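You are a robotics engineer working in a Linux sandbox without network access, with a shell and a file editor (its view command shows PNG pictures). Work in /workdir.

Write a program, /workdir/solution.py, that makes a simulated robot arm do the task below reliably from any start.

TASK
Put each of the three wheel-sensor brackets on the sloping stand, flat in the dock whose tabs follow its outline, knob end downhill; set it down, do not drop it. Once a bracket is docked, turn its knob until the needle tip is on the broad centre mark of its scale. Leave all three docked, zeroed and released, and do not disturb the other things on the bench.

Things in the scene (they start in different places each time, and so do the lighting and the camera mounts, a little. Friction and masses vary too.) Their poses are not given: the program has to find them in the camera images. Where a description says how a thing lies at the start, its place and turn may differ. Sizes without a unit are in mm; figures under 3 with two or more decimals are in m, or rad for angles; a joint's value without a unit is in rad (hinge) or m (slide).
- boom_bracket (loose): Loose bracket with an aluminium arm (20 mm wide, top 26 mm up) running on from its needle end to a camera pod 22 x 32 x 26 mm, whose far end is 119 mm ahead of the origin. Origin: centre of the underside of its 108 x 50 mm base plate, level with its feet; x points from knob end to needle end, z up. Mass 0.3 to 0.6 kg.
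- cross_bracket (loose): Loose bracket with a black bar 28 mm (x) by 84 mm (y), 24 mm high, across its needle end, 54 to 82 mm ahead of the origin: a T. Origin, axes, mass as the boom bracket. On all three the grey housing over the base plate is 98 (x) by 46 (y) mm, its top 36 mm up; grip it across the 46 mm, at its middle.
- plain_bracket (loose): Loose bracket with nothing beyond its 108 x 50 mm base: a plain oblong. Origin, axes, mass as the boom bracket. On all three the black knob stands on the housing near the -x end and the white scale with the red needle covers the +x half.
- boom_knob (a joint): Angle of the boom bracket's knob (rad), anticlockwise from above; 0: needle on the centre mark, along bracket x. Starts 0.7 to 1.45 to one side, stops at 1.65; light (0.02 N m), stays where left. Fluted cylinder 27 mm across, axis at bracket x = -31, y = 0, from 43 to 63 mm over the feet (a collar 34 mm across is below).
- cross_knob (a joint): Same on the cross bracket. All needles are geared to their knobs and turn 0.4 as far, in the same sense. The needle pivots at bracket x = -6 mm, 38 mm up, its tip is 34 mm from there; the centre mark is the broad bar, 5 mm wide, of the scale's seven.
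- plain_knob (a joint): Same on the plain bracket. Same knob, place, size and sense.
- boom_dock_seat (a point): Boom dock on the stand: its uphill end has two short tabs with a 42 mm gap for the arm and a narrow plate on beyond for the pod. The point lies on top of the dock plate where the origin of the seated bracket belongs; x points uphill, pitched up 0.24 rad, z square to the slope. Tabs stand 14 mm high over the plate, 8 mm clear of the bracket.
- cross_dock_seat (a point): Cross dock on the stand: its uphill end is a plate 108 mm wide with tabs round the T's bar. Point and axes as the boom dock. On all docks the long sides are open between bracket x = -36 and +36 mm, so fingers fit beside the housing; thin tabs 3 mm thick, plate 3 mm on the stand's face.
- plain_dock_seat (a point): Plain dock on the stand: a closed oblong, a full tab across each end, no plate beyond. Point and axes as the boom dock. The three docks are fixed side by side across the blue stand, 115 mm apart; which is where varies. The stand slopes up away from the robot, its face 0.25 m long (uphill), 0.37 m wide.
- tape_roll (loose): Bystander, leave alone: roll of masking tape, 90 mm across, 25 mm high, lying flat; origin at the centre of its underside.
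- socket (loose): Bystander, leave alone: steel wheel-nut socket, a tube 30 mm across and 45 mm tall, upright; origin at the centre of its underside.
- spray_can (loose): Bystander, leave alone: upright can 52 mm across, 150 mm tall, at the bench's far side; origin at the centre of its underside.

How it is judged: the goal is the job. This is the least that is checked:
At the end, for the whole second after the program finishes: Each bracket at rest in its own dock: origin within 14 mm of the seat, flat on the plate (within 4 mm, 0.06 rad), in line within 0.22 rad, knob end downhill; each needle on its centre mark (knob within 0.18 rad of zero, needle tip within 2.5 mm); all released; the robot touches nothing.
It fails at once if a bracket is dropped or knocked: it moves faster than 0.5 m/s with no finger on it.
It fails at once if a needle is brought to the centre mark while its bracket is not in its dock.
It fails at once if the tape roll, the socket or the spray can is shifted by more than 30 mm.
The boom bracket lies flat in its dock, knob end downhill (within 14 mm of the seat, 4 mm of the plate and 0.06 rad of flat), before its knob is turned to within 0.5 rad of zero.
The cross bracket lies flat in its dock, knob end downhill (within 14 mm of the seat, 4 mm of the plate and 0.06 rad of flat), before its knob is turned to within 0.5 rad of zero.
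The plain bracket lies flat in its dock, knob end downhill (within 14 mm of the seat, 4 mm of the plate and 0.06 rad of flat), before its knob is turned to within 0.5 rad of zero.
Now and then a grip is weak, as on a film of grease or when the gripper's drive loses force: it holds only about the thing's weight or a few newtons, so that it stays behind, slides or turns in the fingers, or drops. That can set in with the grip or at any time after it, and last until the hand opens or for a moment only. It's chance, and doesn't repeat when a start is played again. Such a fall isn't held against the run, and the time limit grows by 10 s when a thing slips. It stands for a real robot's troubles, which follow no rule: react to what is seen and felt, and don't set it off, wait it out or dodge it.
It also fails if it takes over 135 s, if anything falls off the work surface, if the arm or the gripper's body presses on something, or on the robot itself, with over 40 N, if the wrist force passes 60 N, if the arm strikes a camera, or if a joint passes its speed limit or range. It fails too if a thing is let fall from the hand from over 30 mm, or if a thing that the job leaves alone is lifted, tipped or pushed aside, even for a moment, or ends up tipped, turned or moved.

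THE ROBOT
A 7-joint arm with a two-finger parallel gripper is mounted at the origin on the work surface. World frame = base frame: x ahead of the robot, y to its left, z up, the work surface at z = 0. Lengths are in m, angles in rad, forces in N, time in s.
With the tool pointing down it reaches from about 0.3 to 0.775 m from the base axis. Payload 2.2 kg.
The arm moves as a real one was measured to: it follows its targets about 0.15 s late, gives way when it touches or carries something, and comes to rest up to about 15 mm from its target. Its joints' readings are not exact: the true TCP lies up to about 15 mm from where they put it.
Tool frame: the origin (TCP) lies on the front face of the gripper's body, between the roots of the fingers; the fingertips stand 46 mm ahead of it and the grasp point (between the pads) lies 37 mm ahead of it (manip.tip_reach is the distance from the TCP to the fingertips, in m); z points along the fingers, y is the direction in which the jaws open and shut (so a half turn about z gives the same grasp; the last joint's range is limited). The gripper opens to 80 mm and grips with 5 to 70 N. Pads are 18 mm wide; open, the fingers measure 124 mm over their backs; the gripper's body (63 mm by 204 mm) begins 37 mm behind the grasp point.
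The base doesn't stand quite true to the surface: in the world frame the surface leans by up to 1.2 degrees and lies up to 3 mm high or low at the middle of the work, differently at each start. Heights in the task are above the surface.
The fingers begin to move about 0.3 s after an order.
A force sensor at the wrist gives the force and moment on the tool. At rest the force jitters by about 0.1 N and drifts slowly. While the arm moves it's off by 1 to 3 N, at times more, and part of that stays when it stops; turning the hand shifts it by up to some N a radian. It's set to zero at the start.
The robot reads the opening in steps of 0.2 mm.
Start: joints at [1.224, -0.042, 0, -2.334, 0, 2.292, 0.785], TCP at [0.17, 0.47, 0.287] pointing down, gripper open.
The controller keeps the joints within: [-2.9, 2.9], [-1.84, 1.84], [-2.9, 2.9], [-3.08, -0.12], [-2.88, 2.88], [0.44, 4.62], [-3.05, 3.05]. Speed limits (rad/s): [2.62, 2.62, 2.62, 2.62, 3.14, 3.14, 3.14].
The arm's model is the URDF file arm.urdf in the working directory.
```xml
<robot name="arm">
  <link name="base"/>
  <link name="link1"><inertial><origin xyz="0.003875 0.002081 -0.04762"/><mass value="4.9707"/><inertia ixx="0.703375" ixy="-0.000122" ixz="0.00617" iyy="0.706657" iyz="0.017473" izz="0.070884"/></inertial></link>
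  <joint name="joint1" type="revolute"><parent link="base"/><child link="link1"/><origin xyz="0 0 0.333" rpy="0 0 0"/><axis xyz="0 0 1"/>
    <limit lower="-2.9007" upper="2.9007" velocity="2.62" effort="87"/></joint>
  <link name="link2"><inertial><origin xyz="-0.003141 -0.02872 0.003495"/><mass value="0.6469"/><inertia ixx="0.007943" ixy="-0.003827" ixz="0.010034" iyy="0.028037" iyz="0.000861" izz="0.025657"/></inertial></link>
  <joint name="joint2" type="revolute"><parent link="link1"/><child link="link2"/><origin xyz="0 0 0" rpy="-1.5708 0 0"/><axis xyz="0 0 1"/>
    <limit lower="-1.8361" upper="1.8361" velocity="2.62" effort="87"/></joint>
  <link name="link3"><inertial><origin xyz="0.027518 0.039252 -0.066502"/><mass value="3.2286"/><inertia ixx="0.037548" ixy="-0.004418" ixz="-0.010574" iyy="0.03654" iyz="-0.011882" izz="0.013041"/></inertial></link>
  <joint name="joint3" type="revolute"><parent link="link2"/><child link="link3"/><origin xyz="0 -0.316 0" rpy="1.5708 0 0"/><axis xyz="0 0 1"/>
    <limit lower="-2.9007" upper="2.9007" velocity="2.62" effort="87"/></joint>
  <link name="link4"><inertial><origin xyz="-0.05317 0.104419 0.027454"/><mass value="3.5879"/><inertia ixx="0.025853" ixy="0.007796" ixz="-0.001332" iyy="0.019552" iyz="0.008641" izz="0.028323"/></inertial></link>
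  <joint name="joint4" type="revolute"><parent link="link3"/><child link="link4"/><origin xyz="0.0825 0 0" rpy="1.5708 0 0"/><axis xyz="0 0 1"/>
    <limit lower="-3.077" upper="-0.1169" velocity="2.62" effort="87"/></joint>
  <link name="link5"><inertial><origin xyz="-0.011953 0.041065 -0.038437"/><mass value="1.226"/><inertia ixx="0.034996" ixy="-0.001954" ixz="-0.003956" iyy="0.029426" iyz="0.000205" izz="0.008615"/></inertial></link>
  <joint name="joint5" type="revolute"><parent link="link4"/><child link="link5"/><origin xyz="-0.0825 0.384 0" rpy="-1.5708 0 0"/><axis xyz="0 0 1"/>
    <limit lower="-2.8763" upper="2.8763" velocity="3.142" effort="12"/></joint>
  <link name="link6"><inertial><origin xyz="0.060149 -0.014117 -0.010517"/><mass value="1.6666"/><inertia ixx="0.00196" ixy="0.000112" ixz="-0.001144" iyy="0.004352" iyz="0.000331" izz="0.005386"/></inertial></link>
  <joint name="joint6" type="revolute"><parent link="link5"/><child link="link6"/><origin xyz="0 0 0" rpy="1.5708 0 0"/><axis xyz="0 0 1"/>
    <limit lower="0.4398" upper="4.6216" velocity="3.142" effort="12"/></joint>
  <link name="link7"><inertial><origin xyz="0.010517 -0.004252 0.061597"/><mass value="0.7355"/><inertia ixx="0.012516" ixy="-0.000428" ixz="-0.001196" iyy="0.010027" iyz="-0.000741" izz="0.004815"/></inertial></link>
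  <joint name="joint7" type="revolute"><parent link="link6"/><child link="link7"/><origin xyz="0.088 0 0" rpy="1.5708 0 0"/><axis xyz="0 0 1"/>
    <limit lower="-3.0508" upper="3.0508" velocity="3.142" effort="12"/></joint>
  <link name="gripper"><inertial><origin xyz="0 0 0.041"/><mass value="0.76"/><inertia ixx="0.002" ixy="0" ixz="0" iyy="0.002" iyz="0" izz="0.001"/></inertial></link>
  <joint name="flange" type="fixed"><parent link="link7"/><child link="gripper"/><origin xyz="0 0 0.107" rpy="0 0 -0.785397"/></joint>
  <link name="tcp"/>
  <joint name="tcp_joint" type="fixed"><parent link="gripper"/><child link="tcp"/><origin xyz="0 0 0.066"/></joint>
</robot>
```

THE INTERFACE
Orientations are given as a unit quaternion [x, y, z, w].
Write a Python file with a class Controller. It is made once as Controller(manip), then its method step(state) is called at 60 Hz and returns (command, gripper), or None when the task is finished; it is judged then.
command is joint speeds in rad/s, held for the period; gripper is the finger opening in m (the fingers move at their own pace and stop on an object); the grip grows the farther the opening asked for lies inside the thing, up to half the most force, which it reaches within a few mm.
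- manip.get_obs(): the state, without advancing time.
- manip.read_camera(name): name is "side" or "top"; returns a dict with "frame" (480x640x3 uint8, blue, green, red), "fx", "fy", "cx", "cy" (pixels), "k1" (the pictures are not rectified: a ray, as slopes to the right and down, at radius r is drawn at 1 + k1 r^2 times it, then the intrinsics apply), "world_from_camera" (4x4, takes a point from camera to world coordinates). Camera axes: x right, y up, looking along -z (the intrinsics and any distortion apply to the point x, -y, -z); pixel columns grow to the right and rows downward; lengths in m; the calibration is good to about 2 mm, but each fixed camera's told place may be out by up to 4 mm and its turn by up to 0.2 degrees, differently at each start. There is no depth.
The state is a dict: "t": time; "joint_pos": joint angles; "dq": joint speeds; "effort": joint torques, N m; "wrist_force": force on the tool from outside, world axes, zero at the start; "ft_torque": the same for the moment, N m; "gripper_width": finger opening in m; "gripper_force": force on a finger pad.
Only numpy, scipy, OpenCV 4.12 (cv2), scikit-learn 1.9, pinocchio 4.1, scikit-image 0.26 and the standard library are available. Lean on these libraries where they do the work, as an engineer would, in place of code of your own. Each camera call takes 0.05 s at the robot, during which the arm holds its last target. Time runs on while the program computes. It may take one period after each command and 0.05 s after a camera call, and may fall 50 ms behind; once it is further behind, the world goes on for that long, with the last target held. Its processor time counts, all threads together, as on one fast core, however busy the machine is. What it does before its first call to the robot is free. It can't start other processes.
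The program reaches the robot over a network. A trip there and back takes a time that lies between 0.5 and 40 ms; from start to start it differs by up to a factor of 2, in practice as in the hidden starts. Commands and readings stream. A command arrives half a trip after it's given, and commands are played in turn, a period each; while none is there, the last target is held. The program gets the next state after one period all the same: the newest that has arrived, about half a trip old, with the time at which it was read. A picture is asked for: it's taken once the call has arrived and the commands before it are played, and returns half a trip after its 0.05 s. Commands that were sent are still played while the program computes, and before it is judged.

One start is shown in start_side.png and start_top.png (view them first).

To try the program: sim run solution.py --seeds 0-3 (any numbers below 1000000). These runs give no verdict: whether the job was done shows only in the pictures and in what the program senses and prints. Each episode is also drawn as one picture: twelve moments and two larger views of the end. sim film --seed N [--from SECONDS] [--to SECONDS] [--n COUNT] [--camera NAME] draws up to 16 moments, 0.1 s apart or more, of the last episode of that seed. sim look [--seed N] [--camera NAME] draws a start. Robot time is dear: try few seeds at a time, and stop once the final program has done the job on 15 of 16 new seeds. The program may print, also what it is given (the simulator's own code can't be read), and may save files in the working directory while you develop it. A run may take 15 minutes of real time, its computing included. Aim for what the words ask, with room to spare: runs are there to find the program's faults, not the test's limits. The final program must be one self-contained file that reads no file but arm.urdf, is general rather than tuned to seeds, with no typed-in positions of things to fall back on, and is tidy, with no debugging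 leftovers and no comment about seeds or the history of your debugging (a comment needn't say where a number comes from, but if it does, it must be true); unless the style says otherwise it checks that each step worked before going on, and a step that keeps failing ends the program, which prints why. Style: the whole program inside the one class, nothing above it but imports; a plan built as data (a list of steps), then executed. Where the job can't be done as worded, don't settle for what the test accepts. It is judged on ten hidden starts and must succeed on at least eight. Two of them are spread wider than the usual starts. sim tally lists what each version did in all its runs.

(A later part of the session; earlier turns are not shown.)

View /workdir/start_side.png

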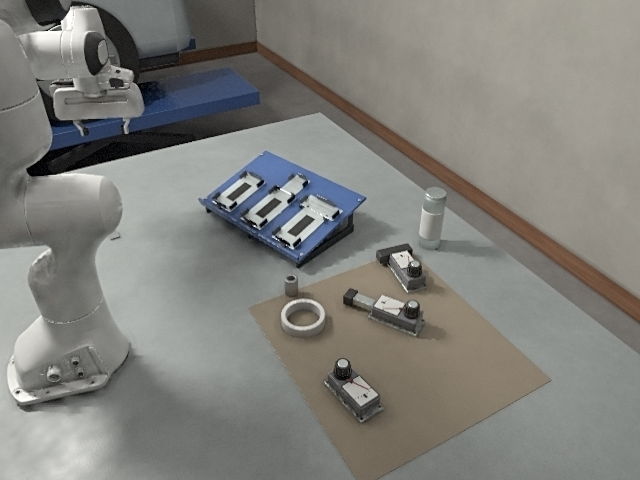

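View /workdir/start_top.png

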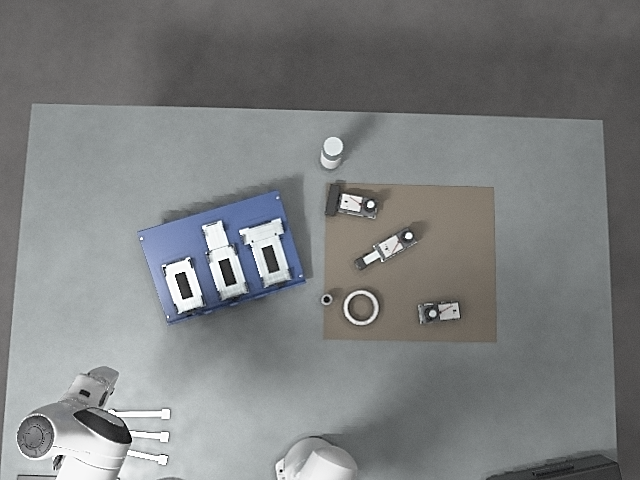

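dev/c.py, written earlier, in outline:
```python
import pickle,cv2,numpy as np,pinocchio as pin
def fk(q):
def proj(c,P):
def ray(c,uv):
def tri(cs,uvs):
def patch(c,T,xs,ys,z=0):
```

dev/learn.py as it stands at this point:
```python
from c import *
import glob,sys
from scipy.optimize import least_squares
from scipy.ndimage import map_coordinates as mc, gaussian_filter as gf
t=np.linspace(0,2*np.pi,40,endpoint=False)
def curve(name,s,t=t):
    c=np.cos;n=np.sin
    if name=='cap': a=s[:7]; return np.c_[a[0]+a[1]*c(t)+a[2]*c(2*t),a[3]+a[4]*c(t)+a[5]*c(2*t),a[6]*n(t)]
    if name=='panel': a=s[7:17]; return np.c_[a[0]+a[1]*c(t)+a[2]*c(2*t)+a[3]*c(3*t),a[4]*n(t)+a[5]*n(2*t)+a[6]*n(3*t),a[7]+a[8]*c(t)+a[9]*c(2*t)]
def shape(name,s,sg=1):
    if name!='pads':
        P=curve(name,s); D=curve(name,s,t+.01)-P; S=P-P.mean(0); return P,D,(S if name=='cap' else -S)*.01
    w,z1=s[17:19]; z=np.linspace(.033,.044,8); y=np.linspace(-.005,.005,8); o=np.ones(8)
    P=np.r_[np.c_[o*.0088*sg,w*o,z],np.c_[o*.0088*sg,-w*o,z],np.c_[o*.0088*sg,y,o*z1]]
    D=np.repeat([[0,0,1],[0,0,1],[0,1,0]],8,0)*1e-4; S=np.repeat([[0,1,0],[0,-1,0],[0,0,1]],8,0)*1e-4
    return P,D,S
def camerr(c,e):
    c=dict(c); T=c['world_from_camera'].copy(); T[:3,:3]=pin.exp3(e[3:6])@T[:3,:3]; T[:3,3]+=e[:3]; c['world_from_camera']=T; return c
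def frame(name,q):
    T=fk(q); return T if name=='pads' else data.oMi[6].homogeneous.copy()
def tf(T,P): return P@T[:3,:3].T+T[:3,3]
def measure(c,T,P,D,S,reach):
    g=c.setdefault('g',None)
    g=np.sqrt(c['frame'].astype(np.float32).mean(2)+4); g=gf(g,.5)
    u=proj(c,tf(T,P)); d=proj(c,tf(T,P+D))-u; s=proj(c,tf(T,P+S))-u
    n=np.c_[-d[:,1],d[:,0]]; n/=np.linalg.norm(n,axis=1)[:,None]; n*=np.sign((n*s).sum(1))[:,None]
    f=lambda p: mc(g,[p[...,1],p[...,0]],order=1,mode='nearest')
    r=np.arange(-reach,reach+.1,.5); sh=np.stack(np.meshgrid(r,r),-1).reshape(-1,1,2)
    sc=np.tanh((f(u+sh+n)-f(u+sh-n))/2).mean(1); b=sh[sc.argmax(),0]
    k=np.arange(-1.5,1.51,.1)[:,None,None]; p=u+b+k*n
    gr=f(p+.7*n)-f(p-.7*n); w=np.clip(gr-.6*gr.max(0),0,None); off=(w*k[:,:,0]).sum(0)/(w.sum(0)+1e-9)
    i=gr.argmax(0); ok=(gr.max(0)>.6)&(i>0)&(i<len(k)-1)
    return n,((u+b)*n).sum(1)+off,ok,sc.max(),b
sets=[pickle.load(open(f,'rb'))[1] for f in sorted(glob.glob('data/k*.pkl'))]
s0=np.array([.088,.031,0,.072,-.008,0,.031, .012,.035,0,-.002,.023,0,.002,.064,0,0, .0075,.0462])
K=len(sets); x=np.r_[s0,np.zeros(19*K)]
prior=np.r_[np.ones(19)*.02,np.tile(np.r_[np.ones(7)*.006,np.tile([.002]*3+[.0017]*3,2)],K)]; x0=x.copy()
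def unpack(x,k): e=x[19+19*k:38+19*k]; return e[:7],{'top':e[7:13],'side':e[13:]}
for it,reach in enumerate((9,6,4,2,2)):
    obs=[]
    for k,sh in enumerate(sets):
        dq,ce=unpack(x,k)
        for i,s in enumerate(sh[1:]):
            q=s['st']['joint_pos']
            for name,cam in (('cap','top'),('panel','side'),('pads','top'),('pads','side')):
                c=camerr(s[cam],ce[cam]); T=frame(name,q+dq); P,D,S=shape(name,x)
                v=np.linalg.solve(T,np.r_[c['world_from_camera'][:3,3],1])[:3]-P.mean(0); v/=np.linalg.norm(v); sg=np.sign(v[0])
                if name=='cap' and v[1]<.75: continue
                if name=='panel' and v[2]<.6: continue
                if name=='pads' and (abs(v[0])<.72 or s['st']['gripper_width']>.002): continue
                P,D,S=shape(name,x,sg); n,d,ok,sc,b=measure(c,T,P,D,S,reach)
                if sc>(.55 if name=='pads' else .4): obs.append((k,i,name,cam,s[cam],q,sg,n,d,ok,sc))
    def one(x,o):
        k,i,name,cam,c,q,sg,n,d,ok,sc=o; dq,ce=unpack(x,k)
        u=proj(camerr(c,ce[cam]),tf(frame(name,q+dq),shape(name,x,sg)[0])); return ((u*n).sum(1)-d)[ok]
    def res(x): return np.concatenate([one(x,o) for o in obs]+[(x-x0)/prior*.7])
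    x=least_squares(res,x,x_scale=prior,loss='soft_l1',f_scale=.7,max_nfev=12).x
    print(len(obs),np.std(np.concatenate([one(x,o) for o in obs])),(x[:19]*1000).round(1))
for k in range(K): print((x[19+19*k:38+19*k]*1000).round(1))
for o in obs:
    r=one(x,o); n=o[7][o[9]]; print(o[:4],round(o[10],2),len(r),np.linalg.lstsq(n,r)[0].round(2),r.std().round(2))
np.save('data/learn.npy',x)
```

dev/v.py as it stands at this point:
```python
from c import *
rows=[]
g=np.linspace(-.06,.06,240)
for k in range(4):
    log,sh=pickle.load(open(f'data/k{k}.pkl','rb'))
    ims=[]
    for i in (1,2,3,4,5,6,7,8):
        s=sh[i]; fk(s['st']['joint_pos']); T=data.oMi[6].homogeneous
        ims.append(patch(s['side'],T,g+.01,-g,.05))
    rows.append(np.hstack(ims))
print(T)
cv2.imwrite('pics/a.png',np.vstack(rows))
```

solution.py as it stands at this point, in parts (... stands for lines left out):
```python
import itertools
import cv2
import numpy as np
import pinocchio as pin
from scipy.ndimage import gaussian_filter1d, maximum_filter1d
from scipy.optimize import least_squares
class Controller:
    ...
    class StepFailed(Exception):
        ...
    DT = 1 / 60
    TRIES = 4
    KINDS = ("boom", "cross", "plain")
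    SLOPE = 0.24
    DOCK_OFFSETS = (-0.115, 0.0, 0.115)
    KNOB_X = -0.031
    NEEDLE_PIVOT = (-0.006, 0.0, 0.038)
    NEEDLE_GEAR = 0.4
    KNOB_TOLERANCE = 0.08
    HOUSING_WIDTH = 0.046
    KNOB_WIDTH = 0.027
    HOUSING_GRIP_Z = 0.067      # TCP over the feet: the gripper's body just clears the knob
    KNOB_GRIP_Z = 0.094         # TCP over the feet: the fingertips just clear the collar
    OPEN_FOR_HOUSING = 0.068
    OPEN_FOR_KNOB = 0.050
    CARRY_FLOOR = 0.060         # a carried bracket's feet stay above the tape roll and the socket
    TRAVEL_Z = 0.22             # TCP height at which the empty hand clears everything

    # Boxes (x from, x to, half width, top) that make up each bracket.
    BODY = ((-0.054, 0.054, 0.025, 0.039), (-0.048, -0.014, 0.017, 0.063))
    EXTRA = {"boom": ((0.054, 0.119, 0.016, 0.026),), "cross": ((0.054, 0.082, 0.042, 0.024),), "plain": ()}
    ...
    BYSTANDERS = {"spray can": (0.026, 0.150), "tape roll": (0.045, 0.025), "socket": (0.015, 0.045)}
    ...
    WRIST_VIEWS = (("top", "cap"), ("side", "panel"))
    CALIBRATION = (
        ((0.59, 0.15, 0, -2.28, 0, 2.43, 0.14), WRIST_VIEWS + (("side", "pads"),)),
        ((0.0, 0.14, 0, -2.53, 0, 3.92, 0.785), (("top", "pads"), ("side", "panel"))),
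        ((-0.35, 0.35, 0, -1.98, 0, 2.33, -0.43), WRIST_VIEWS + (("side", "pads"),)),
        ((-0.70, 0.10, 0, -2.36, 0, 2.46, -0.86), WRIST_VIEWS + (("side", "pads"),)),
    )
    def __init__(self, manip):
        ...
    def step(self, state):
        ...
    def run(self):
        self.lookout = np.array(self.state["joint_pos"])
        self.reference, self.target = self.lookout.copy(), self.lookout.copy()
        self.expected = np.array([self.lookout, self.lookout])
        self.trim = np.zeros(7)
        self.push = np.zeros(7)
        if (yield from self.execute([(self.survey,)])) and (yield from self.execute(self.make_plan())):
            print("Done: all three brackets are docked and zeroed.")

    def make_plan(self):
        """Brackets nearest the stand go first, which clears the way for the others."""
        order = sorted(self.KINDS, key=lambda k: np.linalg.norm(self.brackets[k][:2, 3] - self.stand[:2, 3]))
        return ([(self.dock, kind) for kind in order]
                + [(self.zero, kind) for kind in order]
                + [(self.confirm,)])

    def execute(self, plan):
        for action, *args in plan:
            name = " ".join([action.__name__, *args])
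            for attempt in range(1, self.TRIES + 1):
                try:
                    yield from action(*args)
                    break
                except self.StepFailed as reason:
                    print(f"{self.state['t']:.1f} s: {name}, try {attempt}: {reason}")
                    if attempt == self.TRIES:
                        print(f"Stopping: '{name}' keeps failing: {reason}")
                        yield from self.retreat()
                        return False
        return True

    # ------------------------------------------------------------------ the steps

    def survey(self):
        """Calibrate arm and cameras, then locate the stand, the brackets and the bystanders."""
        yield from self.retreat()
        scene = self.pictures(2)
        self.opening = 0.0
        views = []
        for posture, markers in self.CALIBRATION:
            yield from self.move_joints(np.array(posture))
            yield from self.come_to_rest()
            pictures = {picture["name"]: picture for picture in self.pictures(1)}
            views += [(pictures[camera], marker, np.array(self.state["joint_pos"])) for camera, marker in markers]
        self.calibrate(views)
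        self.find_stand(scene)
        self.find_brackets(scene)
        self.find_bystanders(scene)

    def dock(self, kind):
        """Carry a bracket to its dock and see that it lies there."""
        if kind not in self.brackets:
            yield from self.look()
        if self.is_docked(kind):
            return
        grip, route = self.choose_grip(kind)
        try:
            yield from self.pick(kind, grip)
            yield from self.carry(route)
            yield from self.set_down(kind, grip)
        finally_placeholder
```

```bash
cd /workdir; python - <<'E'
s=open('solution.py').read()
s=s[:s.index("    def execute(self, plan):")]
s=s.replace("OPEN_FOR_HOUSING = 0.068","OPEN_FOR_HOUSING = 0.064")
s=s.replace("        self.push = np.zeros(7)\n","        self.push = np.zeros(7)\n        self.yielding = np.zeros((3, 3))\n")
s+='''    def execute(self, plan):
        for action, *args in plan:
            name = " ".join([action.__name__, *args])
            for attempt in range(1, self.TRIES + 1):
                try:
                    if attempt > 1 and self.seats:
                        yield from self.look()
                    yield from action(*args)
                    break
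                except self.StepFailed as failure:
                    reason = str(failure)
                print(f"{self.state['t']:.1f} s: {name}, try {attempt}: {reason}")
                yield from self.let_go()
            else:
                print(f"Stopping, '{name}' keeps failing: {reason}")
                yield from self.retreat()
                return False
        return True

    # ------------------------------------------------------------------ the steps

    def survey(self):
        """Calibrate arm and cameras, then locate the stand, the brackets and the bystanders."""
        self.seats, self.brackets = {}, {}
        yield from self.retreat()
        scene = self.pictures(2)
        self.opening = 0.0
        views = []
        for posture, markers in self.CALIBRATION:
            yield from self.move_joints(np.array(posture))
            yield from self.come_to_rest()
            pictures = {picture["name"]: picture for picture in self.pictures(1)}
            views += [(pictures[camera], marker, np.array(self.state["joint_pos"])) for camera, marker in markers]
        self.calibrate(views)
        self.find_stand(scene)
        self.find_brackets(scene)
        if len(self.brackets) < len(self.KINDS):
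            raise self.StepFailed(f"only {len(self.brackets)} brackets are in sight")
        self.find_bystanders(scene)
        self.find_seats(scene[0])

    def dock(self, kind):
        """Carry a bracket to its dock and see that it lies there."""
        if kind not in self.brackets:
            raise self.StepFailed("the bracket is not in sight, or not the right way up")
        if self.is_docked(kind):
            return
        grip, hand_yaw, turn = self.choose_grip(kind)
        route = self.plan_route(kind, grip, turn)
        yield from self.grasp(self.brackets[kind] @ grip, hand_yaw, self.OPEN_FOR_HOUSING, self.HOUSING_WIDTH)
        yield from self.carry(route)
        yield from self.set_down(self.seats[kind] @ grip)
        self.brackets[kind] = self.seats[kind]
        yield from self.look()
        if not self.is_docked(kind):
            raise self.StepFailed("the bracket does not lie flat in its dock")

    def zero(self, kind):
        """Turn a docked bracket's knob by what its needle shows, and read the needle again."""
        yield from self.dock(kind)
        angle = self.knobs[kind]
        if abs(angle) <= self.KNOB_TOLERANCE:
            return
        hand = self.brackets[kind] @ self.pose([self.KNOB_X, 0, self.KNOB_GRIP_Z], angle / 2)
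        yield from self.grasp(hand, self.yaw(hand), self.OPEN_FOR_KNOB, self.KNOB_WIDTH)
        yield from self.turn_wrist(-angle)
        yield from self.release(self.OPEN_FOR_KNOB)
        yield from self.look()
        if not self.is_docked(kind):
            raise self.StepFailed("the bracket has left its dock")
        if abs(self.knobs[kind]) > self.KNOB_TOLERANCE:
            raise self.StepFailed(f"the knob still stands at {self.knobs[kind]:.2f} rad")

    def confirm(self):
        """Put right whatever the latest pictures show to have been upset by a later step."""
        for kind in self.KINDS:
            if not self.is_docked(kind) or abs(self.knobs[kind]) > 1.5 * self.KNOB_TOLERANCE:
                yield from self.zero(kind)

    def look(self):
        yield from self.retreat()
        self.find_brackets(self.pictures(2))

    def is_docked(self, kind):
        if kind not in self.brackets:
            return False
        inside = np.linalg.solve(self.seats[kind], self.brackets[kind])
        corners = self.box_points(self.BODY[:1] + self.EXTRA[kind], 0.03) * [1, 1, 0]
        shift = np.abs(self.apply(inside, corners) - corners).max(0)
        return max(shift[:2]) < 0.0105 and shift[2] < 0.004

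    # ------------------------------------------------------------------ handling

    def grasp(self, hand, hand_yaw, opening, width):
        """Come down on a hand pose from above and close on something of the given width."""
        near = hand @ self.pose([0, 0, 0.035])
        above = near.copy()
        above[2, 3] = max(self.TRAVEL_Z, near[2, 3])
        posture = self.solve(above, self.posture_guess(above, hand_yaw))
        self.opening = opening
        yield from self.move_joints(posture)
        yield from self.move_hand(near, 0.25)
        yield from self.settle(0.002)
        touched = yield from self.move_hand(hand, 0.05, self.pressed(hand[:3, 2], 7.0))
        if touched:
            gap = np.linalg.solve(hand, self.hand())[2, 3]
            if gap > 0.007:
                raise self.StepFailed(f"the hand was stopped {1000 * gap:.0f} mm short of its grip")
            yield from self.move_hand(hand @ self.pose([0, 0, gap + 0.002]), 0.05)
        yield from self.settle(0.001)
        self.yielding = np.eye(3)
        self.opening = width - 0.014
        yield from self.fingers_stop()
        if abs(self.state["gripper_width"] - width) > 0.004:
            raise self.StepFailed(f"the fingers closed to {1000 * self.state['gripper_width']:.0f} mm")

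    def carry(self, route):
        """Lift the bracket and take it along the route, stopping if it is lost or meets something."""
        self.yielding = np.zeros((3, 3))
        unloaded = self.force.copy()

        def trouble():
            return not self.holding() or np.linalg.norm(self.force - unloaded) > 22.0

        for leg, speed in route:
            if (yield from self.follow(self.joint_path(leg), speed, trouble)):
                raise self.StepFailed("the bracket met something" if self.holding() else "the bracket slipped out")

    def set_down(self, hand):
        """Lower the bracket square to the slope until the dock bears it, then release it."""
        yield from self.settle(0.001)
        if not (yield from self.lower(hand @ self.pose([0, 0, -0.025]))):
            raise self.StepFailed("the dock was not felt")
        if not self.holding():
            raise self.StepFailed("the bracket slipped out")
        yield from self.release(self.OPEN_FOR_HOUSING)

    def lower(self, limit):
        pressed = self.pressed(limit[:3, 2], 9.0)
        self.yielding = np.outer(limit[:3, 2], limit[:3, 2])
        return (yield from self.move_hand(limit, 0.03, lambda: pressed() or not self.holding()))

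    def turn_wrist(self, angle):
        """Turn the hand anticlockwise about its own axis by an angle, as the last joint reads it."""
        goal = self.reference.copy()
        goal[6] = self.state["joint_pos"][6] - angle
        yield from self.follow(np.array([self.reference, goal]), 1.0, turn_rate=1.2)
        yield from self.wait(1.2, lambda: abs(self.state["joint_pos"][6] - goal[6]) < 0.01)

    def release(self, opening):
        self.opening = opening
        yield from self.fingers_stop()
        self.yielding = np.zeros((3, 3))
        yield from self.move_hand(self.hand(self.reference) @ self.pose([0, 0, 0.035]), 0.15)

    def let_go(self):
        """Free the hand after a failure; a bracket that it still holds is set down first."""
        yield from self.come_to_rest()
        if self.opening < self.HOUSING_WIDTH and self.holding():
            limit = self.hand(self.reference)
            limit[2, 3] = self.HOUSING_GRIP_Z - 0.03
            yield from self.lower(limit)
        yield from self.release(self.OPEN_FOR_HOUSING)

    def retreat(self):
        """Rise, then go to the lookout posture, where the arm hides nothing from the cameras."""
        hand = self.hand(self.reference)
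        if hand[2, 3] < self.TRAVEL_Z - 0.005:
            hand[2, 3] = self.TRAVEL_Z
            yield from self.move_hand(hand, 0.3)
        yield from self.move_joints(self.lookout)

    def holding(self):
        return self.state["gripper_width"] > self.HOUSING_WIDTH - 0.005

    def pressed(self, direction, limit):
        before = self.force.copy()
        return lambda: (self.force - before) @ direction > limit

    def fingers_stop(self):
        yield from self.wait(0.45)
        for _ in range(15):
            width = self.state["gripper_width"]
            yield from self.wait(0.1)
            if abs(self.state["gripper_width"] - width) < 0.0005:
                return

    # ------------------------------------------------------------------ grips and routes

    def choose_grip(self, kind):
        """The hand's pose on the bracket, its yaw, and the turn on the way: little wrist travel, clear of the can."""
        bracket, seat = self.brackets[kind], self.seats[kind]
        options = []
        for flip, shift, lap, end_lap in itertools.product(
                (0, np.pi), (0, -0.007, 0.007, -0.014, 0.014), (-1, 0, 1), (-1, 0, 1)):
            start = self.yaw(bracket) + flip + 2 * np.pi * lap
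            end = self.yaw(seat) + flip + 2 * np.pi * end_lap
            wrist = np.array([self.posture_guess(bracket, start)[6], self.posture_guess(seat, end)[6]])
            if np.abs(wrist).max() > 2.85:
                continue
            grip = self.pose([shift, 0, self.HOUSING_GRIP_Z], flip)
            points = self.apply(bracket @ grip, self.hand_points())
            radius, height = self.BYSTANDERS["spray can"]
            low = points[points[:, 2] < height + 0.015, :2]
            room = np.linalg.norm(low - self.bystanders["spray can"], axis=1).min(initial=1.0) - radius
            travel = abs(wrist[0] - self.reference[6]) + 2 * abs(wrist[1] - wrist[0]) + abs(wrist[1] - self.lookout[6])
            options.append((travel + 500 * abs(shift) + 3000 * max(0.0, 0.012 - room), room, grip, start, end - start))
        _, room, grip, start, turn = min(options, key=lambda option: option[0])
        if room < 0.0:
            raise self.StepFailed("no grip is clear of the spray can")
        return grip, start, turn

    def plan_route(self, kind, grip, turn):
        """Legs (hand poses, speed) to just above the dock: low, and not over other things if it can be helped."""
        start, goal = self.brackets[kind], self.seats[kind] @ self.pose([0, 0, 0.032])
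        heights, risks = self.obstacle_maps(kind)
        feet = self.box_points(self.BODY[:1] + self.EXTRA[kind], 0.015) * [1, 1, 0]
        solid = np.r_[feet, self.apply(grip, self.hand_points())]
        s = np.linspace(0, 1, 41)[:, None]
        first, last = (pin.rpy.matrixToRpy(T[:3, :3]) for T in (start, goal))
        last[2] = first[2] + turn
        turns = np.array([pin.rpy.rpyToMatrix(angles) for angles in first + s * (last - first)])
        chord = goal[:3, 3] - start[:3, 3]
        options = []
        for bow in np.linspace(-0.5, 0.5, 11):
            places = start[:3, 3] + s * chord + bow * np.sin(np.pi * s) * np.cross([0, 0, 1], chord)
            points = solid @ turns.transpose(0, 2, 1) + places[:, None]
            cells = self.cells(points)
            needed = places[:, 2] + (heights[cells] - points[..., 2]).max(1)
            needed = np.maximum(needed, np.maximum(places[:, 2], start[2, 3] + 0.03))
            places[:, 2] = gaussian_filter1d(maximum_filter1d(needed, 9, mode="nearest"), 2, mode="nearest")
            reach = np.hypot(places[:, 0], places[:, 1])
            beyond = np.maximum(0.36 - reach, reach - 0.70).clip(0)
            cost = (np.linalg.norm(np.diff(places, axis=0), axis=1).sum() + 2 * places[:, 2].mean()
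                    + risks[cells][:, :len(feet)].max(1).mean() + 50 * beyond.mean())
            options.append((cost, places))
        places = min(options, key=lambda option: option[0])[1]
        across = [pin.SE3(R, p).homogeneous @ grip for R, p in zip(turns, places)]
        return [(self.line(start @ grip, across[0]), 0.15), (across, 0.28), (self.line(across[-1], goal @ grip), 0.15)]

    def obstacle_maps(self, kind):
        """Over a grid on the bench: the height to stay above, and the harm a fall would do there."""
        face = self.box_points([(-0.085, 0.165, 0.185, 0.014)], 0.01)
        things = [(self.apply(self.stand, face), 0.0)]
        things += [(self.apply(T, self.box_points(self.BODY + self.EXTRA[other], 0.01)), 1.0)
                   for other, T in self.brackets.items() if other != kind]
        for name, (radius, height) in self.BYSTANDERS.items():
            square = self.box_points([(-radius, radius, radius, height)], 0.005)
            things.append((square[np.hypot(*square.T[:2]) <= radius] + [*self.bystanders[name], 0], 3.0))
        heights, risks = np.zeros((2, 240, 320), np.float32)
        for points, risk in things:
            np.maximum.at(heights, self.cells(points), points[:, 2])
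            np.maximum.at(risks, self.cells(points), risk)
        heights = cv2.dilate(heights, cv2.getStructuringElement(cv2.MORPH_ELLIPSE, (9, 9))) + 0.018
        risks = cv2.blur(cv2.dilate(risks, cv2.getStructuringElement(cv2.MORPH_ELLIPSE, (13, 13))), (9, 9))
        return np.maximum(heights, self.CARRY_FLOOR), risks

    @staticmethod
    def cells(points):
        index = np.clip(np.rint((points[..., :2] + [0.1, 0.8]) / 0.005).astype(int), 0, [239, 319])
        return index[..., 0], index[..., 1]

    @staticmethod
    def box_points(boxes, spacing):
        """Points spread over the tops of boxes."""
        return np.array([(x, y, z) for x0, x1, half, z in boxes
                         for x in np.linspace(x0, x1, int((x1 - x0) / spacing) + 2)
                         for y in np.linspace(-half, half, int(2 * half / spacing) + 2)])

    def hand_points(self):
        """The underside of the gripper's body and of the handle above it, in the hand frame."""
        handle = self.apply(self.pose([0, 0, 0], -np.pi / 4), self.box_points([(0.0, 0.09, 0.025, 0.07)], 0.012))
        return np.r_[self.box_points([(-0.0315, 0.0315, 0.102, 0.0)], 0.012), handle]

    # ------------------------------------------------------------------ motion

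    def hand(self, q=None, error=None):
        """The true hand pose for joint readings q, by default the present ones."""
        q = self.state["joint_pos"] if q is None else q
        pin.framesForwardKinematics(self.model, self.data, q + (self.joint_error if error is None else error))
        return self.data.oMf[self.tcp].homogeneous * [1, -1, -1, 1]

    def jacobian(self, q):
        return pin.computeFrameJacobian(self.model, self.data, q, self.tcp, pin.LOCAL_WORLD_ALIGNED)

    @staticmethod
    def posture_guess(hand, yaw):
        azimuth = np.arctan2(hand[1, 3], hand[0, 3])
        return np.array([azimuth, 0.2, 0.0, -2.2, 0.0, 2.4, np.pi / 4 + azimuth - yaw])

    def solve(self, goal, q):
        """Inverse kinematics from a nearby posture, with the third joint kept near zero."""
        for _ in range(40):
            hand = self.hand(q)
            miss = np.r_[goal[:3, 3] - hand[:3, 3], pin.log3(goal[:3, :3] @ hand[:3, :3].T)]
            if np.abs(miss).max() < 1e-4:
                if np.all(q > self.model.lowerPositionLimit + 0.04) and np.all(q < self.model.upperPositionLimit - 0.04):
                    return q
                break
            J = self.jacobian(q)
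            change = np.linalg.lstsq(np.r_[J, np.eye(7)[2:3], 0.003 * np.eye(7)], np.r_[miss, -q[2], np.zeros(7)])[0]
            q = q + change / max(1.0, np.abs(change).max() / 0.3)
        raise self.StepFailed("the pose is out of reach")

    def joint_path(self, poses):
        path = [self.reference]
        for pose in poses[1:]:
            path.append(self.solve(pose, path[-1]))
        return np.array(path)

    @staticmethod
    def line(start, end):
        turn = pin.log3(end[:3, :3] @ start[:3, :3].T)
        return [pin.SE3(pin.exp3(s * turn) @ start[:3, :3], start[:3, 3] + s * (end[:3, 3] - start[:3, 3])).homogeneous
                for s in np.linspace(0, 1, 9)]

    def move_hand(self, goal, speed, stop=None):
        return (yield from self.follow(self.joint_path(self.line(self.hand(self.reference), goal)), speed, stop))

    def move_joints(self, goal):
        yield from self.follow(np.linspace(self.reference, goal, 9), 0.75)

    def follow(self, path, speed, stop=None, turn_rate=1.7):
        """Run along a joint path with smooth ramps; True if stop() ended it early."""
        places = np.array([self.hand(q)[:3, 3] for q in path])
        spans = np.maximum(np.linalg.norm(np.diff(places, axis=0), axis=1) / speed,
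                           np.abs(np.diff(path, axis=0)).max(1) / turn_rate)
        times = np.r_[0, np.cumsum(spans + 1e-6)]
        if times[-1] < 1e-3:
            return False
        ramp = np.hanning(int((0.2 + 0.55 * min(speed, 0.75)) / self.DT) + 2)[1:-1]
        progress = np.cumsum(np.convolve(np.ones(int(times[-1] / self.DT) + 1), ramp))
        course = np.array([np.interp(progress / progress[-1] * times[-1], times, joint) for joint in path.T]).T
        for tick, q in enumerate(course):
            if stop is not None and stop():
                yield from self.brake(course[tick - 1] - course[max(tick - 2, 0)] if tick else 0.0, speed)
                return True
            self.reference = q
            yield self.servo()
        return False

    def brake(self, step, speed):
        for share in np.linspace(1, 0, int(0.5 * speed / self.DT) + 2)[1:-1]:
            self.reference = self.reference + share * step
            yield self.servo()

    def servo(self):
        """Joint speeds that lead the arm's target, which is offset to cancel friction and load.

        The readings are compared with the reference delayed as the arm delays it. Position errors
        along the directions in self.yielding are left alone, so that the arm stays soft in contact.
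        """
        self.expected[0] += (self.reference - self.expected[0]) * self.DT / 0.05
        self.expected[1] += (self.expected[0] - self.expected[1]) * self.DT / 0.13
        error = self.expected[1] - self.state["joint_pos"]
        if self.yielding.any():
            J = self.jacobian(self.reference)
            error -= np.linalg.pinv(J)[:, :3] @ self.yielding @ J[:3] @ error
        self.trim = np.clip(self.trim + 5.0 * error * self.DT, -0.06, 0.06)
        self.push += 0.3 * (np.clip(error, -0.05, 0.05) - self.push)
        wanted = np.clip(self.reference + self.trim + self.push,
                         self.model.lowerPositionLimit + 0.02, self.model.upperPositionLimit - 0.02)
        speeds = np.clip((wanted - self.target) / self.DT, -2.1, 2.1)
        self.target += speeds * self.DT
        return speeds

    def wait(self, seconds, until=None):
        for _ in range(round(seconds / self.DT)):
            if until is not None and until():
                return
            yield self.servo()

    def come_to_rest(self):
        yield from self.wait(0.2)
        yield from self.wait(0.8, lambda: np.abs(self.state["dq"]).max() < 0.02)

    def settle(self, tolerance):
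        goal = self.hand(self.reference)

        def there():
            off = np.linalg.solve(goal, self.hand())
            return (np.linalg.norm(off[:3, 3]) < tolerance and np.linalg.norm(pin.log3(off[:3, :3])) < 0.015
                    and np.abs(self.state["dq"]).max() < 0.05)

        yield from self.wait(1.0, there)

    # ------------------------------------------------------------------ geometry

    @staticmethod
    def pose(place, yaw=0.0, rise=0.0, roll=0.0):
        return pin.SE3(pin.rpy.rpyToMatrix(roll, -rise, yaw), np.array(place, float)).homogeneous

    @staticmethod
    def nudge(T, change):
        """T shifted by change[:3] and turned about its origin by change[3:], in world axes."""
        return pin.SE3(pin.exp3(change[3:]) @ T[:3, :3], T[:3, 3] + change[:3]).homogeneous

    @staticmethod
    def apply(T, points):
        return points @ T[:3, :3].T + T[:3, 3]

    @staticmethod
    def yaw(T):
        return np.arctan2(T[1, 0], T[0, 0])

    # ------------------------------------------------------------------ edge models

    def build_edge_models(self):
        """Each edge sample is three points: on the edge, a little along it, a little to its bright side."""
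        t = np.arange(40) * 2 * np.pi / 40
        cos, sin = (np.array([f(k * t) for k in range(4)]).T / 1000 for f in (np.cos, np.sin))
        # Outlines of the dark cap and the light side panel of the wrist: Fourier terms in mm, in link 6's frame.
        cap = np.c_[cos @ [87.7, 34.2, 0.8, 0], cos @ [71.9, -8.3, -1.4, 0], sin @ [0, 33.5, 0, 0]]
        panel = np.c_[cos @ [17.4, 36.1, -5.0, -1.2], sin @ [0, 23.0, -3.0, 1.9], cos @ [53.1, 1.3, -1.7, 0]]
        # The shut finger pads show as a dark block; this is its +x face, in the hand frame.
        x, y, root, tip = 0.0088, 0.0089, -0.030, -0.043
        pads = [self.segment((x, side * y, root), (x, side * y, tip), (0, side, 0), 0.001) for side in (1, -1)]
        pads.append(self.segment((x, -y, tip), (x, y, tip), (0, 0, -1), 0.002))
        self.markers = {"cap": self.loop(cap, -1), "panel": self.loop(panel, 1), "pads": np.concatenate(pads)}

        knob_cap = np.c_[cos @ [0, 9.5, 0, 0], sin @ [0, 9.5, 0, 0], cos @ [64, 0, 0, 0]][::2] + [self.KNOB_X, 0, 0]
        self.dial = np.r_[self.rectangle(-0.007, 0.046, 0.020, 0.037, 1, 0.004), self.loop(knob_cap, 1)]
        self.dock_pads = np.concatenate([self.rectangle(-0.034, 0.034, 0.014, 0.0, -1, 0.006) + [0, offset, 0]
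                                         for offset in self.DOCK_OFFSETS])
        arm = [self.segment((0.056, side * 0.01, 0.026), (0.097, side * 0.01, 0.026), (0, -side, 0), 0.005) for side in (1, -1)]
        self.noses = {"boom": np.concatenate([self.rectangle(0.097, 0.119, 0.016, 0.026, -1, 0.004), *arm]),
                      "cross": self.rectangle(0.054, 0.082, 0.042, 0.024, -1, 0.005)}

    @staticmethod
    def loop(points, inside):
        """A closed outline; inside is 1 if it is brighter than its surroundings, else -1."""
        along = np.roll(points, -1, 0) - np.roll(points, 1, 0)
        return np.stack([points, points + 0.01 * along, points + 0.01 * inside * (points.mean(0) - points)], 1)

    @staticmethod
    def segment(a, b, bright, spacing):
        along = np.subtract(b, a)
        length = np.linalg.norm(along)
        points = a + np.linspace(0.003, length - 0.003, round(length / spacing))[:, None] * along / length
        return np.stack([points, points + 1e-4 * along / length, points + 1e-4 * np.array(bright)], 1)

    def rectangle(self, x0, x1, half, z, inside, spacing):
        corners = [(x0, -half, z), (x1, -half, z), (x1, half, z), (x0, half, z)]
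        inward = inside * np.array([(0, 1, 0), (-1, 0, 0), (0, -1, 0), (1, 0, 0)])
        return np.concatenate([self.segment(corners[i], corners[(i + 1) % 4], inward[i], spacing) for i in range(4)])

    # ------------------------------------------------------------------ cameras

    def pictures(self, count):
        """The top and the side picture, each the mean of some frames."""
        return [self.develop(name, [self.manip.read_camera(name) for _ in range(count)]) for name in ("top", "side")]

    @staticmethod
    def develop(name, shots):
        frame = np.mean([shot["frame"] for shot in shots], 0, dtype=np.float32)
        grey = cv2.GaussianBlur(np.sqrt(cv2.cvtColor(frame, cv2.COLOR_BGR2GRAY) + 4), (0, 0), 0.5)
        return dict(shots[0], name=name, frame=frame, grey=grey)

    def camera(self, picture):
        return self.nudge(np.asarray(picture["world_from_camera"]), self.camera_error[picture["name"]])

    def project(self, picture, T, points):
        p = self.apply(np.linalg.solve(self.camera(picture), T), points)
        slopes = p[..., :2] / p[..., 2:] * [-1, 1]
        slopes *= 1 + picture["k1"] * (slopes * slopes).sum(-1, keepdims=True)
        return slopes * [picture["fx"], picture["fy"]] + [picture["cx"], picture["cy"]]

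    def unproject(self, picture, pixels, plane):
        """Where the rays through pixels meet the xy plane of a pose."""
        camera = self.camera(picture)
        slopes = drawn = (np.asarray(pixels, float) - [picture["cx"], picture["cy"]]) / [picture["fx"], picture["fy"]]
        for _ in range(4):
            slopes = drawn / (1 + picture["k1"] * (slopes * slopes).sum(-1, keepdims=True))
        rays = np.stack([slopes[..., 0], -slopes[..., 1], -np.ones_like(slopes[..., 0])], -1) @ camera[:3, :3].T
        return camera[:3, 3] + rays * ((plane[:3, 3] - camera[:3, 3]) @ plane[:3, 2]) / (rays @ plane[:3, 2])[..., None]

    @staticmethod
    def sample(image, pixels):
        grid = pixels.astype(np.float32).reshape(-1, pixels.shape[-2], 2)
        values = cv2.remap(image, grid, None, cv2.INTER_LINEAR, borderMode=cv2.BORDER_REPLICATE)
        return values.reshape(pixels.shape[:-1] + image.shape[2:])

    # ------------------------------------------------------------------ edge fitting

    def outline(self, picture, T, model):
        """A model's edge pixels and their unit normals, which point to the bright side."""
        at, along, bright = self.project(picture, T, model).transpose(1, 0, 2)
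        normals = (along - at)[:, ::-1] * [-1, 1]
        return at, normals * (np.sign((normals * (bright - at)).sum(1)) / np.linalg.norm(normals, axis=1))[:, None]

    def match(self, picture, T, model, reach=0):
        """How well a model fits (1 at best) at the best shift within reach pixels, and that shift."""
        at, normals = self.outline(picture, T, model)
        shifts = np.mgrid[-reach:reach + 1, -reach:reach + 1].reshape(2, -1).T
        pixels = at + shifts[:, None]
        rise = self.sample(picture["grey"], pixels + normals) - self.sample(picture["grey"], pixels - normals)
        scores = np.tanh(rise / 2).mean(1)
        return scores.max(), shifts[scores.argmax()]

    def measure(self, picture, T, model, reach, least):
        """The edges found, to a fraction of a pixel, as (model points, normals, distances along them)."""
        score, shift = self.match(picture, T, model, reach)
        at, normals = self.outline(picture, T, model)
        steps = np.linspace(-1.6, 1.6, 33)
        pixels = at + shift + steps[:, None, None] * normals
        rise = self.sample(picture["grey"], pixels + 0.7 * normals) - self.sample(picture["grey"], pixels - 0.7 * normals)
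        weights = np.clip(rise - 0.6 * rise.max(0), 0, None)
        distances = ((at + shift) * normals).sum(1) + steps @ weights / (weights.sum(0) + 1e-9)
        good = (rise.max(0) > 0.6) & (np.abs(steps[rise.argmax(0)]) < 1.55) & (score > least)
        return model[good, 0], normals[good], distances[good]

    def misfit(self, picture, T, edges):
        points, normals, distances = edges
        return (self.project(picture, T, points) * normals).sum(1) - distances

    def fit(self, pictures, guess, model, spread, reach):
        """The pose that best fits a model to the pictures, given the guess's expected error."""
        change, spread = np.zeros(6), np.array(spread)
        for search, softness in ((reach, 1.5), (0, 0.4), (0, 0.3)):
            seen = [self.measure(picture, self.nudge(guess, change), model, search, 0.4) for picture in pictures]

            def residuals(x):
                T = self.nudge(guess, x)
                return np.concatenate([self.misfit(p, T, edges) for p, edges in zip(pictures, seen)] + [0.5 * x / spread])

            change = least_squares(residuals, change, x_scale=spread, loss="soft_l1", f_scale=softness, max_nfev=4).x
        return self.nudge(guess, change)

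    def slide_to_match(self, picture, T, model, reach):
        """A pose moved in its own plane to where the model matches best, with the score."""
        score, shift = self.match(picture, T, model, reach)
        moved = T.copy()
        moved[:3, 3] = self.unproject(picture, self.project(picture, T, np.zeros(3)) + shift, T)
        return score, moved

    # ------------------------------------------------------------------ perception

    def calibrate(self, views):
        """Find the errors of the joint readings and camera mounts from views of the arm's markers."""
        spread = np.r_[np.full(7, 0.008), np.tile(np.repeat([0.002, 0.0017], 3), 2)]

        def adopt(x):
            self.joint_error, self.camera_error = x[:7], {"top": x[7:13], "side": x[13:]}

        def marker_pose(picture, marker, q):
            hand = self.hand(q)
            if marker != "pads":
                return self.data.oMi[6].homogeneous
            facing = np.sign((picture["world_from_camera"][:3, 3] - hand[:3, 3]) @ hand[:3, 0])
            return hand * [facing, facing, 1, 1]

        def residuals(x):
            adopt(x)
            return np.concatenate([self.misfit(view[0], marker_pose(*view), edges) for view, edges in seen] + [0.7 * x / spread])

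        x = np.zeros(19)
        for reach, softness in (({"cap": 14, "panel": 12}, 2.0), ({"cap": 2, "panel": 2, "pads": 4}, 0.6),
                                ({"cap": 0, "panel": 0, "pads": 0}, 0.3)):
            adopt(x)
            seen = [(view, self.measure(view[0], marker_pose(*view), self.markers[view[1]], reach[view[1]],
                                        0.7 if view[1] == "pads" else 0.4)) for view in views if view[1] in reach]
            x = least_squares(residuals, x, x_scale=spread, loss="soft_l1", f_scale=softness, max_nfev=6).x
        found = sum(len(edges[0]) > 0 for _, edges in seen)
        error = np.median(np.abs(residuals(x)))
        if found < 0.6 * len(views) or error > 0.5:
            raise self.StepFailed(f"calibration: {found} of {len(views)} markers seen, {error:.1f} px off")

    def find_stand(self, pictures):
        """The pose of the middle dock's seat: roughly from the blue face, exactly from the docks' dark pads."""
        top = pictures[0]
        blue, _, red = cv2.split(top["frame"])
        mask = cv2.morphologyEx((blue - red > 0.22 * blue + 4).astype(np.uint8), cv2.MORPH_OPEN, np.ones((2, 2)))
        mask = cv2.morphologyEx(mask, cv2.MORPH_CLOSE, np.ones((7, 7)))
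        level = self.pose([0, 0, 0.065])
        options = []
        for contour in cv2.findContours(mask, cv2.RETR_EXTERNAL, cv2.CHAIN_APPROX_SIMPLE)[0]:
            if cv2.contourArea(contour) > 1000:
                centre, size, angle = cv2.minAreaRect(self.unproject(top, contour[:, 0], level)[:, :2].astype(np.float32))
                yaw = (np.radians(angle) + np.pi / 2 * (size[0] <= size[1]) + np.pi) % np.pi - np.pi / 2
                yaw = (np.radians(angle) + np.pi / 2 * (size[0] > size[1]) + np.pi / 2) % np.pi - np.pi / 2
                options += [self.slide_to_match(top, self.pose([*centre, level[2, 3]], yaw + turn, self.SLOPE)
                                                @ self.pose([-0.04, 0, 0]), self.dock_pads, 12) for turn in (-0.04, 0, 0.04)]
        score, guess = max(options, key=lambda option: option[0], default=(0.0, None))
        if score < 0.6:
            raise self.StepFailed("the stand is not in sight")
        self.stand = self.fit(pictures, guess, self.dock_pads, [0.02, 0.02, 0.02, 0.008, 0.008, 0.1], 7)

    def find_seats(self, top):
        """Tell the docks apart by where their plates hide the blue face."""
        docks = [self.stand @ self.pose([0, offset, 0]) for offset in self.DOCK_OFFSETS]

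        def blueness(dock, spots):
            blue, _, red = self.sample(top["frame"], self.project(top, dock, np.array(spots))).mean(0)
            return (blue - red) / blue

        pod = [blueness(dock, [(x, y, 0) for x in (0.105, 0.115) for y in (-0.01, 0.01)]) for dock in docks]
        bar = [blueness(dock, [(x, y, 0) for x in (0.075, 0.083) for y in (-0.04, 0.04)]) for dock in docks]
        order = min(itertools.permutations(range(3)), key=lambda p: pod[p[0]] + bar[p[1]])
        self.seats = {kind: docks[index] for kind, index in zip(self.KINDS, order)}

    def find_brackets(self, pictures):
        """Look for each bracket where it was last known to be, and for the rest by their red needles."""
        top, found = pictures[0], {}
        for kind, last in self.brackets.items():
            score, guess = self.slide_to_match(top, last, self.dial, 3)
            if score > 0.7:
                found[kind] = self.refine_bracket(pictures, guess)
        missing = [kind for kind in self.KINDS if found.get(kind) is None]
        found = {kind: T for kind, T in found.items() if T is not None}
        if missing:
            loose = self.search_brackets(pictures, list(found.values()), len(missing))
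            likeness = [{kind: np.mean([self.match(p, T, self.noses[kind], 1)[0] for p in pictures]) if kind in self.noses
                         else 0.25 for kind in missing} for T in loose]
            kinds = max(itertools.permutations(missing, len(loose)), key=lambda ks: sum(l[k] for l, k in zip(likeness, ks)))
            found.update(zip(kinds, loose))
        self.brackets = found
        self.knobs = {kind: self.read_knob(top, T) for kind, T in found.items()}

    def search_brackets(self, pictures, known, count):
        top, found = pictures[0], []
        blue, green, red = cv2.split(top["frame"])
        redness = cv2.morphologyEx(cv2.GaussianBlur(red - green, (0, 0), 1.2), cv2.MORPH_TOPHAT, np.ones((7, 7)))
        rows, columns = np.nonzero((redness == cv2.dilate(redness, np.ones((15, 15)))) & (redness > 2))
        for index in np.argsort(-redness[rows, columns])[:12]:
            pixel = (columns[index], rows[index])
            ground = self.ground(self.unproject(top, pixel, self.stand @ self.pose([0, 0, 0.037])))
            spot = self.unproject(top, pixel, ground @ self.pose([0, 0, 0.037]))
            if any(np.linalg.norm(spot - self.apply(T, np.array([0.005, 0, 0.037]))) < 0.032 for T in known + found):
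                continue
            ground[:3, 3] = spot
            score, guess = max((self.slide_to_match(top, ground @ self.pose([0, 0, 0], yaw) @ self.pose([-0.005, 0, -0.037]),
                                                    self.dial, 8) for yaw in np.arange(48) * np.pi / 24), key=lambda m: m[0])
            T = self.refine_bracket(pictures, guess) if score > 0.45 else None
            if T is not None and all(np.linalg.norm(T[:3, 3] - other[:3, 3]) > 0.03 for other in known + found):
                found.append(T)
                if len(found) == count:
                    break
        return found

    def ground(self, point):
        """The plane under a point: the docks' plates or the bench."""
        x, y, _ = self.apply(np.linalg.inv(self.stand), point)
        return self.stand.copy() if -0.085 < x < 0.165 and abs(y) < 0.185 else np.eye(4)

    def refine_bracket(self, pictures, guess):
        """A bracket's exact pose, or None. It is taken to lie flat unless the pictures show that it does not."""
        top, side = pictures
        ground = self.ground(guess[:3, 3])
        on_stand = ground[2, 3] != 0.0
        inside = np.linalg.solve(ground, guess)
        flat = ground @ self.pose([*inside[:2, 3], 0], self.yaw(inside))
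        flat = self.fit(pictures, self.slide_to_match(top, flat, self.dial, 4)[1], self.dial,
                        [0.02, 0.02, 0.002 if on_stand else 0.01, 0.006, 0.006, 0.2], 5)

        def quality(T):
            return self.match(top, T, self.dial)[0] + 0.5 * max(self.match(side, T, self.dial)[0], 0.3)

        best = self.fit(pictures, flat, self.dial, [0.02, 0.02, 0.02, 0.3, 0.3, 0.2], 1)
        if self.match(top, best, self.dial)[0] < 0.85 or self.match(side, best, self.dial)[0] < 0.5:
            centre, eye = np.array([0.02, 0, 0.037]), self.camera(top)[:3, 3]
            leans = np.linspace(-0.6, 0.6, 9)
            leaning = max((self.slide_to_match(top, guess @ self.pose(centre, 0, rise, roll) @ self.pose(-centre), self.dial, 2)
                           for rise in leans for roll in leans), key=lambda m: m[0])[1]
            sight = (eye - leaning[:3, 3]) / np.linalg.norm(eye - leaning[:3, 3])
            raised = max((self.nudge(leaning, np.r_[up * sight, 0, 0, 0]) for up in np.arange(-0.06, 0.07, 0.004)),
                         key=lambda T: self.match(side, T, self.dial, 1)[0])
            best = max(best, self.fit(pictures, raised, self.dial, [0.02, 0.02, 0.02, 0.3, 0.3, 0.2], 1), key=quality)
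        off = np.linalg.solve(flat, best)
        if (off[2, 2] > np.cos(0.07) and abs(off[2, 3]) < 0.004) or quality(best) < quality(flat) + 0.01:
            best = flat
        return best if self.match(top, best, self.dial)[0] > 0.7 else None

    def read_knob(self, top, bracket):
        """The knob's angle, from the direction of the dark ridge that the needle makes on the scale."""
        T = self.fit([top], bracket, self.dial, [0.005, 0.005, 1e-4, 0.003, 0.003, 0.05], 0)
        angles = np.linspace(-0.72, 0.72, 145)
        along = np.c_[np.cos(angles), np.sin(angles), 0 * angles][:, None]
        needle = self.NEEDLE_PIVOT + np.linspace(0.010, 0.029, 20)[:, None] * along
        aside = 0.003 * np.cross([0, 0, 1], along)
        left, middle, right = (self.sample(top["grey"], self.project(top, T, needle + k * aside)) for k in (1, 0, -1))
        ridge = ((left + right) / 2 - middle).mean(1)
        weights = np.clip(ridge - 0.5 * ridge.max(), 0, None) * (np.abs(angles - angles[ridge.argmax()]) < 0.15)
        return angles @ weights / weights.sum() / self.NEEDLE_GEAR

    def find_bystanders(self, pictures):
        """Each is an upright cylinder: find the place where both cameras see a ring of its size at its height."""
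        cell = 0.003
        grid = np.stack(np.meshgrid(np.arange(0.2, 1.05, cell), np.arange(-0.6, 0.6, cell), indexing="ij"), -1)
        grid = np.dstack([grid, 0 * grid[..., 0]])
        x, y, _ = np.moveaxis(self.apply(np.linalg.inv(self.stand), grid + self.stand[2, 3] * np.eye(3)[2]), -1, 0)
        free = ~((x > -0.085) & (x < 0.165) & (np.abs(y) < 0.185))
        for T in self.brackets.values():
            x, y, _ = np.moveaxis(self.apply(np.linalg.inv(T), grid), -1, 0)
            free &= (np.abs(x) > 0.06) | (np.abs(y) > 0.035)
        for name, (radius, height) in self.BYSTANDERS.items():
            votes = []
            for picture in pictures:
                plan = self.sample(picture["grey"], self.project(picture, self.pose([0, 0, height]), grid))
                along_x, along_y = np.gradient(plan)
                ring = np.zeros_like(plan)
                for angle in np.arange(12) * np.pi / 12:
                    c, s = float(np.cos(angle)), float(np.sin(angle))
                    edge = np.tanh(2 * np.abs(along_x * c + along_y * s)) - 0.5 * np.tanh(2 * np.abs(along_y * c - along_x * s))
                    step = np.rint(np.array([c, s]) * radius / cell).astype(int)
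                    ring += np.roll(edge, step, (0, 1)) + np.roll(edge, -step, (0, 1))
                votes.append(ring)
            score = np.where(free, votes[0] + 0.7 * cv2.dilate(votes[1], np.ones((9, 9))), -np.inf)
            self.bystanders[name] = grid[np.unravel_index(score.argmax(), score.shape)][:2]
            free &= np.linalg.norm(grid[..., :2] - self.bystanders[name], axis=-1) > radius + 0.01
'''
s=s.replace("                yaw = (np.radians(angle) + np.pi / 2 * (size[0] <= size[1]) + np.pi) % np.pi - np.pi / 2\n","")
open('solution.py','w').write(s)
E
cat > dev/t2.py <<'E'
import sys; sys.path.insert(0,'/workdir')
from c import *
from solution import Controller
import time
C=Controller(None)
for p,_ in C.CALIBRATION: print(C.hand(np.array(p))[:3,[3,0,2]].T.round(2).tolist())
X=np.load('data/learn.npy')
for k in range(4):
    sh=pickle.load(open(f'data/k{k}.pkl','rb'))[1]
    W=C.WRIST_VIEWS; D=W+(('side','pads'),); E=(('top','pads'),('side','panel'))
    ref=None
    for sel in ([(1,D),(2,E),(3,D),(4,E),(5,D),(6,D),(7,E),(8,D),(9,W)],[(3,D),(4,E),(6,D),(8,D)],[(3,W),(4,E),(6,W),(8,W)],[(3,D),(4,E),(8,D)]):
        views=[(C.develop(c,[sh[i][c]]),m,sh[i]['st']['joint_pos']) for i,ms in sel for c,m in ms]
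        t0=time.time(); C.calibrate(views); t0=time.time()-t0
        pics=[C.develop(n,[sh[0][n]]) for n in ('top','side')]
        C.brackets={}; C.find_stand(pics); C.find_brackets(pics)
        Ts=[C.stand]+[C.brackets[n] for n in C.KINDS]
        if ref is None:
            qs=[C.solve(T@C.pose([0,0,.067]),C.posture_guess(T,0)) if 0 else C.solve(C.pose(T[:3,3]+[0,0,.067]),C.posture_guess(T,0)) for T in Ts]
        rel=np.array([C.hand(q)@[0,0,-.037,1]-T[:,3] for q,T in zip(qs,Ts)])[:,:3]
        if ref is None: ref=rel; print(k,(C.joint_error*1000).round(1),[T[2,3].round(4) for T in Ts],pin.rpy.matrixToRpy(C.stand[:3,:3]),[[round(float(C.match(p,T,C.dial)[0]),2) for p in pics] for T in Ts[1:]])
        else: print('   ',round(t0,2),((rel-ref)*1000).round(1).tolist())
E
python dev/t2.py
```

```text
[[0.44, 0.29, 0.22], [0.33, 0.94, 0.0], [0.0, -0.0, 1.0]]
[[0.57, 0.0, 0.36], [0.32, 0.0, 0.95], [-0.95, -0.0, 0.32]]
[[0.57, -0.21, 0.22], [0.65, 0.76, 0.0], [-0.0, -0.0, 1.0]]
[[0.39, -0.33, 0.22], [0.59, 0.81, 0.0], [-0.0, -0.0, 1.0]]
0 [ 2.4  8.  -1.9 -5.9 14.7 -5.1  1.5] [np.float64(0.0576), np.float64(-0.0061), np.float64(-0.0047), np.float64(-0.0051)] [ 0.013  -0.2345  0.0322] [[0.95, 0.92], [0.97, 0.87], [0.94, 0.92]]
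    0.13 [[0.1, 0.4, 0.4], [0.1, 0.2, -0.2], [0.3, 0.3, -0.2], [0.1, 0.2, -0.1]]
    0.11 [[0.9, 1.1, -0.6], [1.2, -0.8, -1.1], [1.4, -0.3, -1.0], [1.3, -0.3, -1.0]]
    0.08 [[0.2, 0.4, 0.7], [-0.3, 0.2, 0.0], [-0.6, 0.5, -0.3], [-0.4, 0.1, 0.0]]
1 [-0.2 10.5 -0.7 -6.3 15.9 -4.7  0.2] [np.float64(0.0552), np.float64(-0.0033), np.float64(-0.0058), np.float64(-0.0046)] [ 0.0085 -0.2396  0.3312] [[0.94, 0.88], [0.97, 0.81], [0.9, 0.94]]
    0.12 [[-0.2, -0.2, -0.2], [-0.0, -0.1, -0.4], [-0.0, 0.0, -0.1], [0.0, -0.0, -0.2]]
    0.1 [[-0.2, -0.5, 0.1], [-0.4, -0.3, -0.1], [-0.3, -0.5, -0.1], [-0.3, -0.4, -0.1]]
    0.08 [[-0.3, -0.2, -0.3], [-0.3, -0.1, -0.4], [-0.3, -0.1, -0.2], [-0.3, -0.1, -0.2]]
2 [-1.5  7.5  0.3 -6.1 14.8 -5.6  1.6] [np.float64(0.0533), np.float64(-0.0055), np.float64(-0.0089), np.float64(-0.0074)] [-0.0029 -0.241   0.2057] [[0.95, 0.83], [0.94, 0.88], [0.94, 0.78]]
    0.13 [[0.2, 0.6, -0.3], [0.2, 0.1, -0.6], [-0.0, 0.1, -0.8], [0.1, -0.0, -0.6]]
    0.09 [[1.1, 0.9, -0.5], [0.9, -0.5, -0.5], [0.6, -0.8, -0.6], [0.7, -0.9, -0.5]]
    0.09 [[1.0, 0.6, 0.9], [0.5, -1.7, -1.4], [-1.4, -2.0, -2.7], [-1.4, -1.9, -2.8]]
3 [-0.9  9.3  0.1 -6.2 16.3 -4.9  1.6] [np.float64(0.0598), np.float64(0.0008), np.float64(0.0037), np.float64(0.0023)] [-0.0072 -0.225   0.0303] [[0.94, 0.74], [0.94, 0.89], [0.95, 0.84]]
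    0.1 [[0.2, -0.1, -0.5], [-0.2, -0.2, 0.1], [-0.4, 0.1, -0.1], [-0.2, -0.1, -0.1]]
    0.09 [[1.0, 1.4, -0.3], [1.1, 0.5, 0.3], [1.1, -0.6, -0.3], [1.4, -0.4, -0.1]]
    0.08 [[0.3, -0.1, -0.7], [-0.2, -0.4, 0.2], [-0.4, -0.1, 0.0], [-0.3, -0.3, 0.1]]
```

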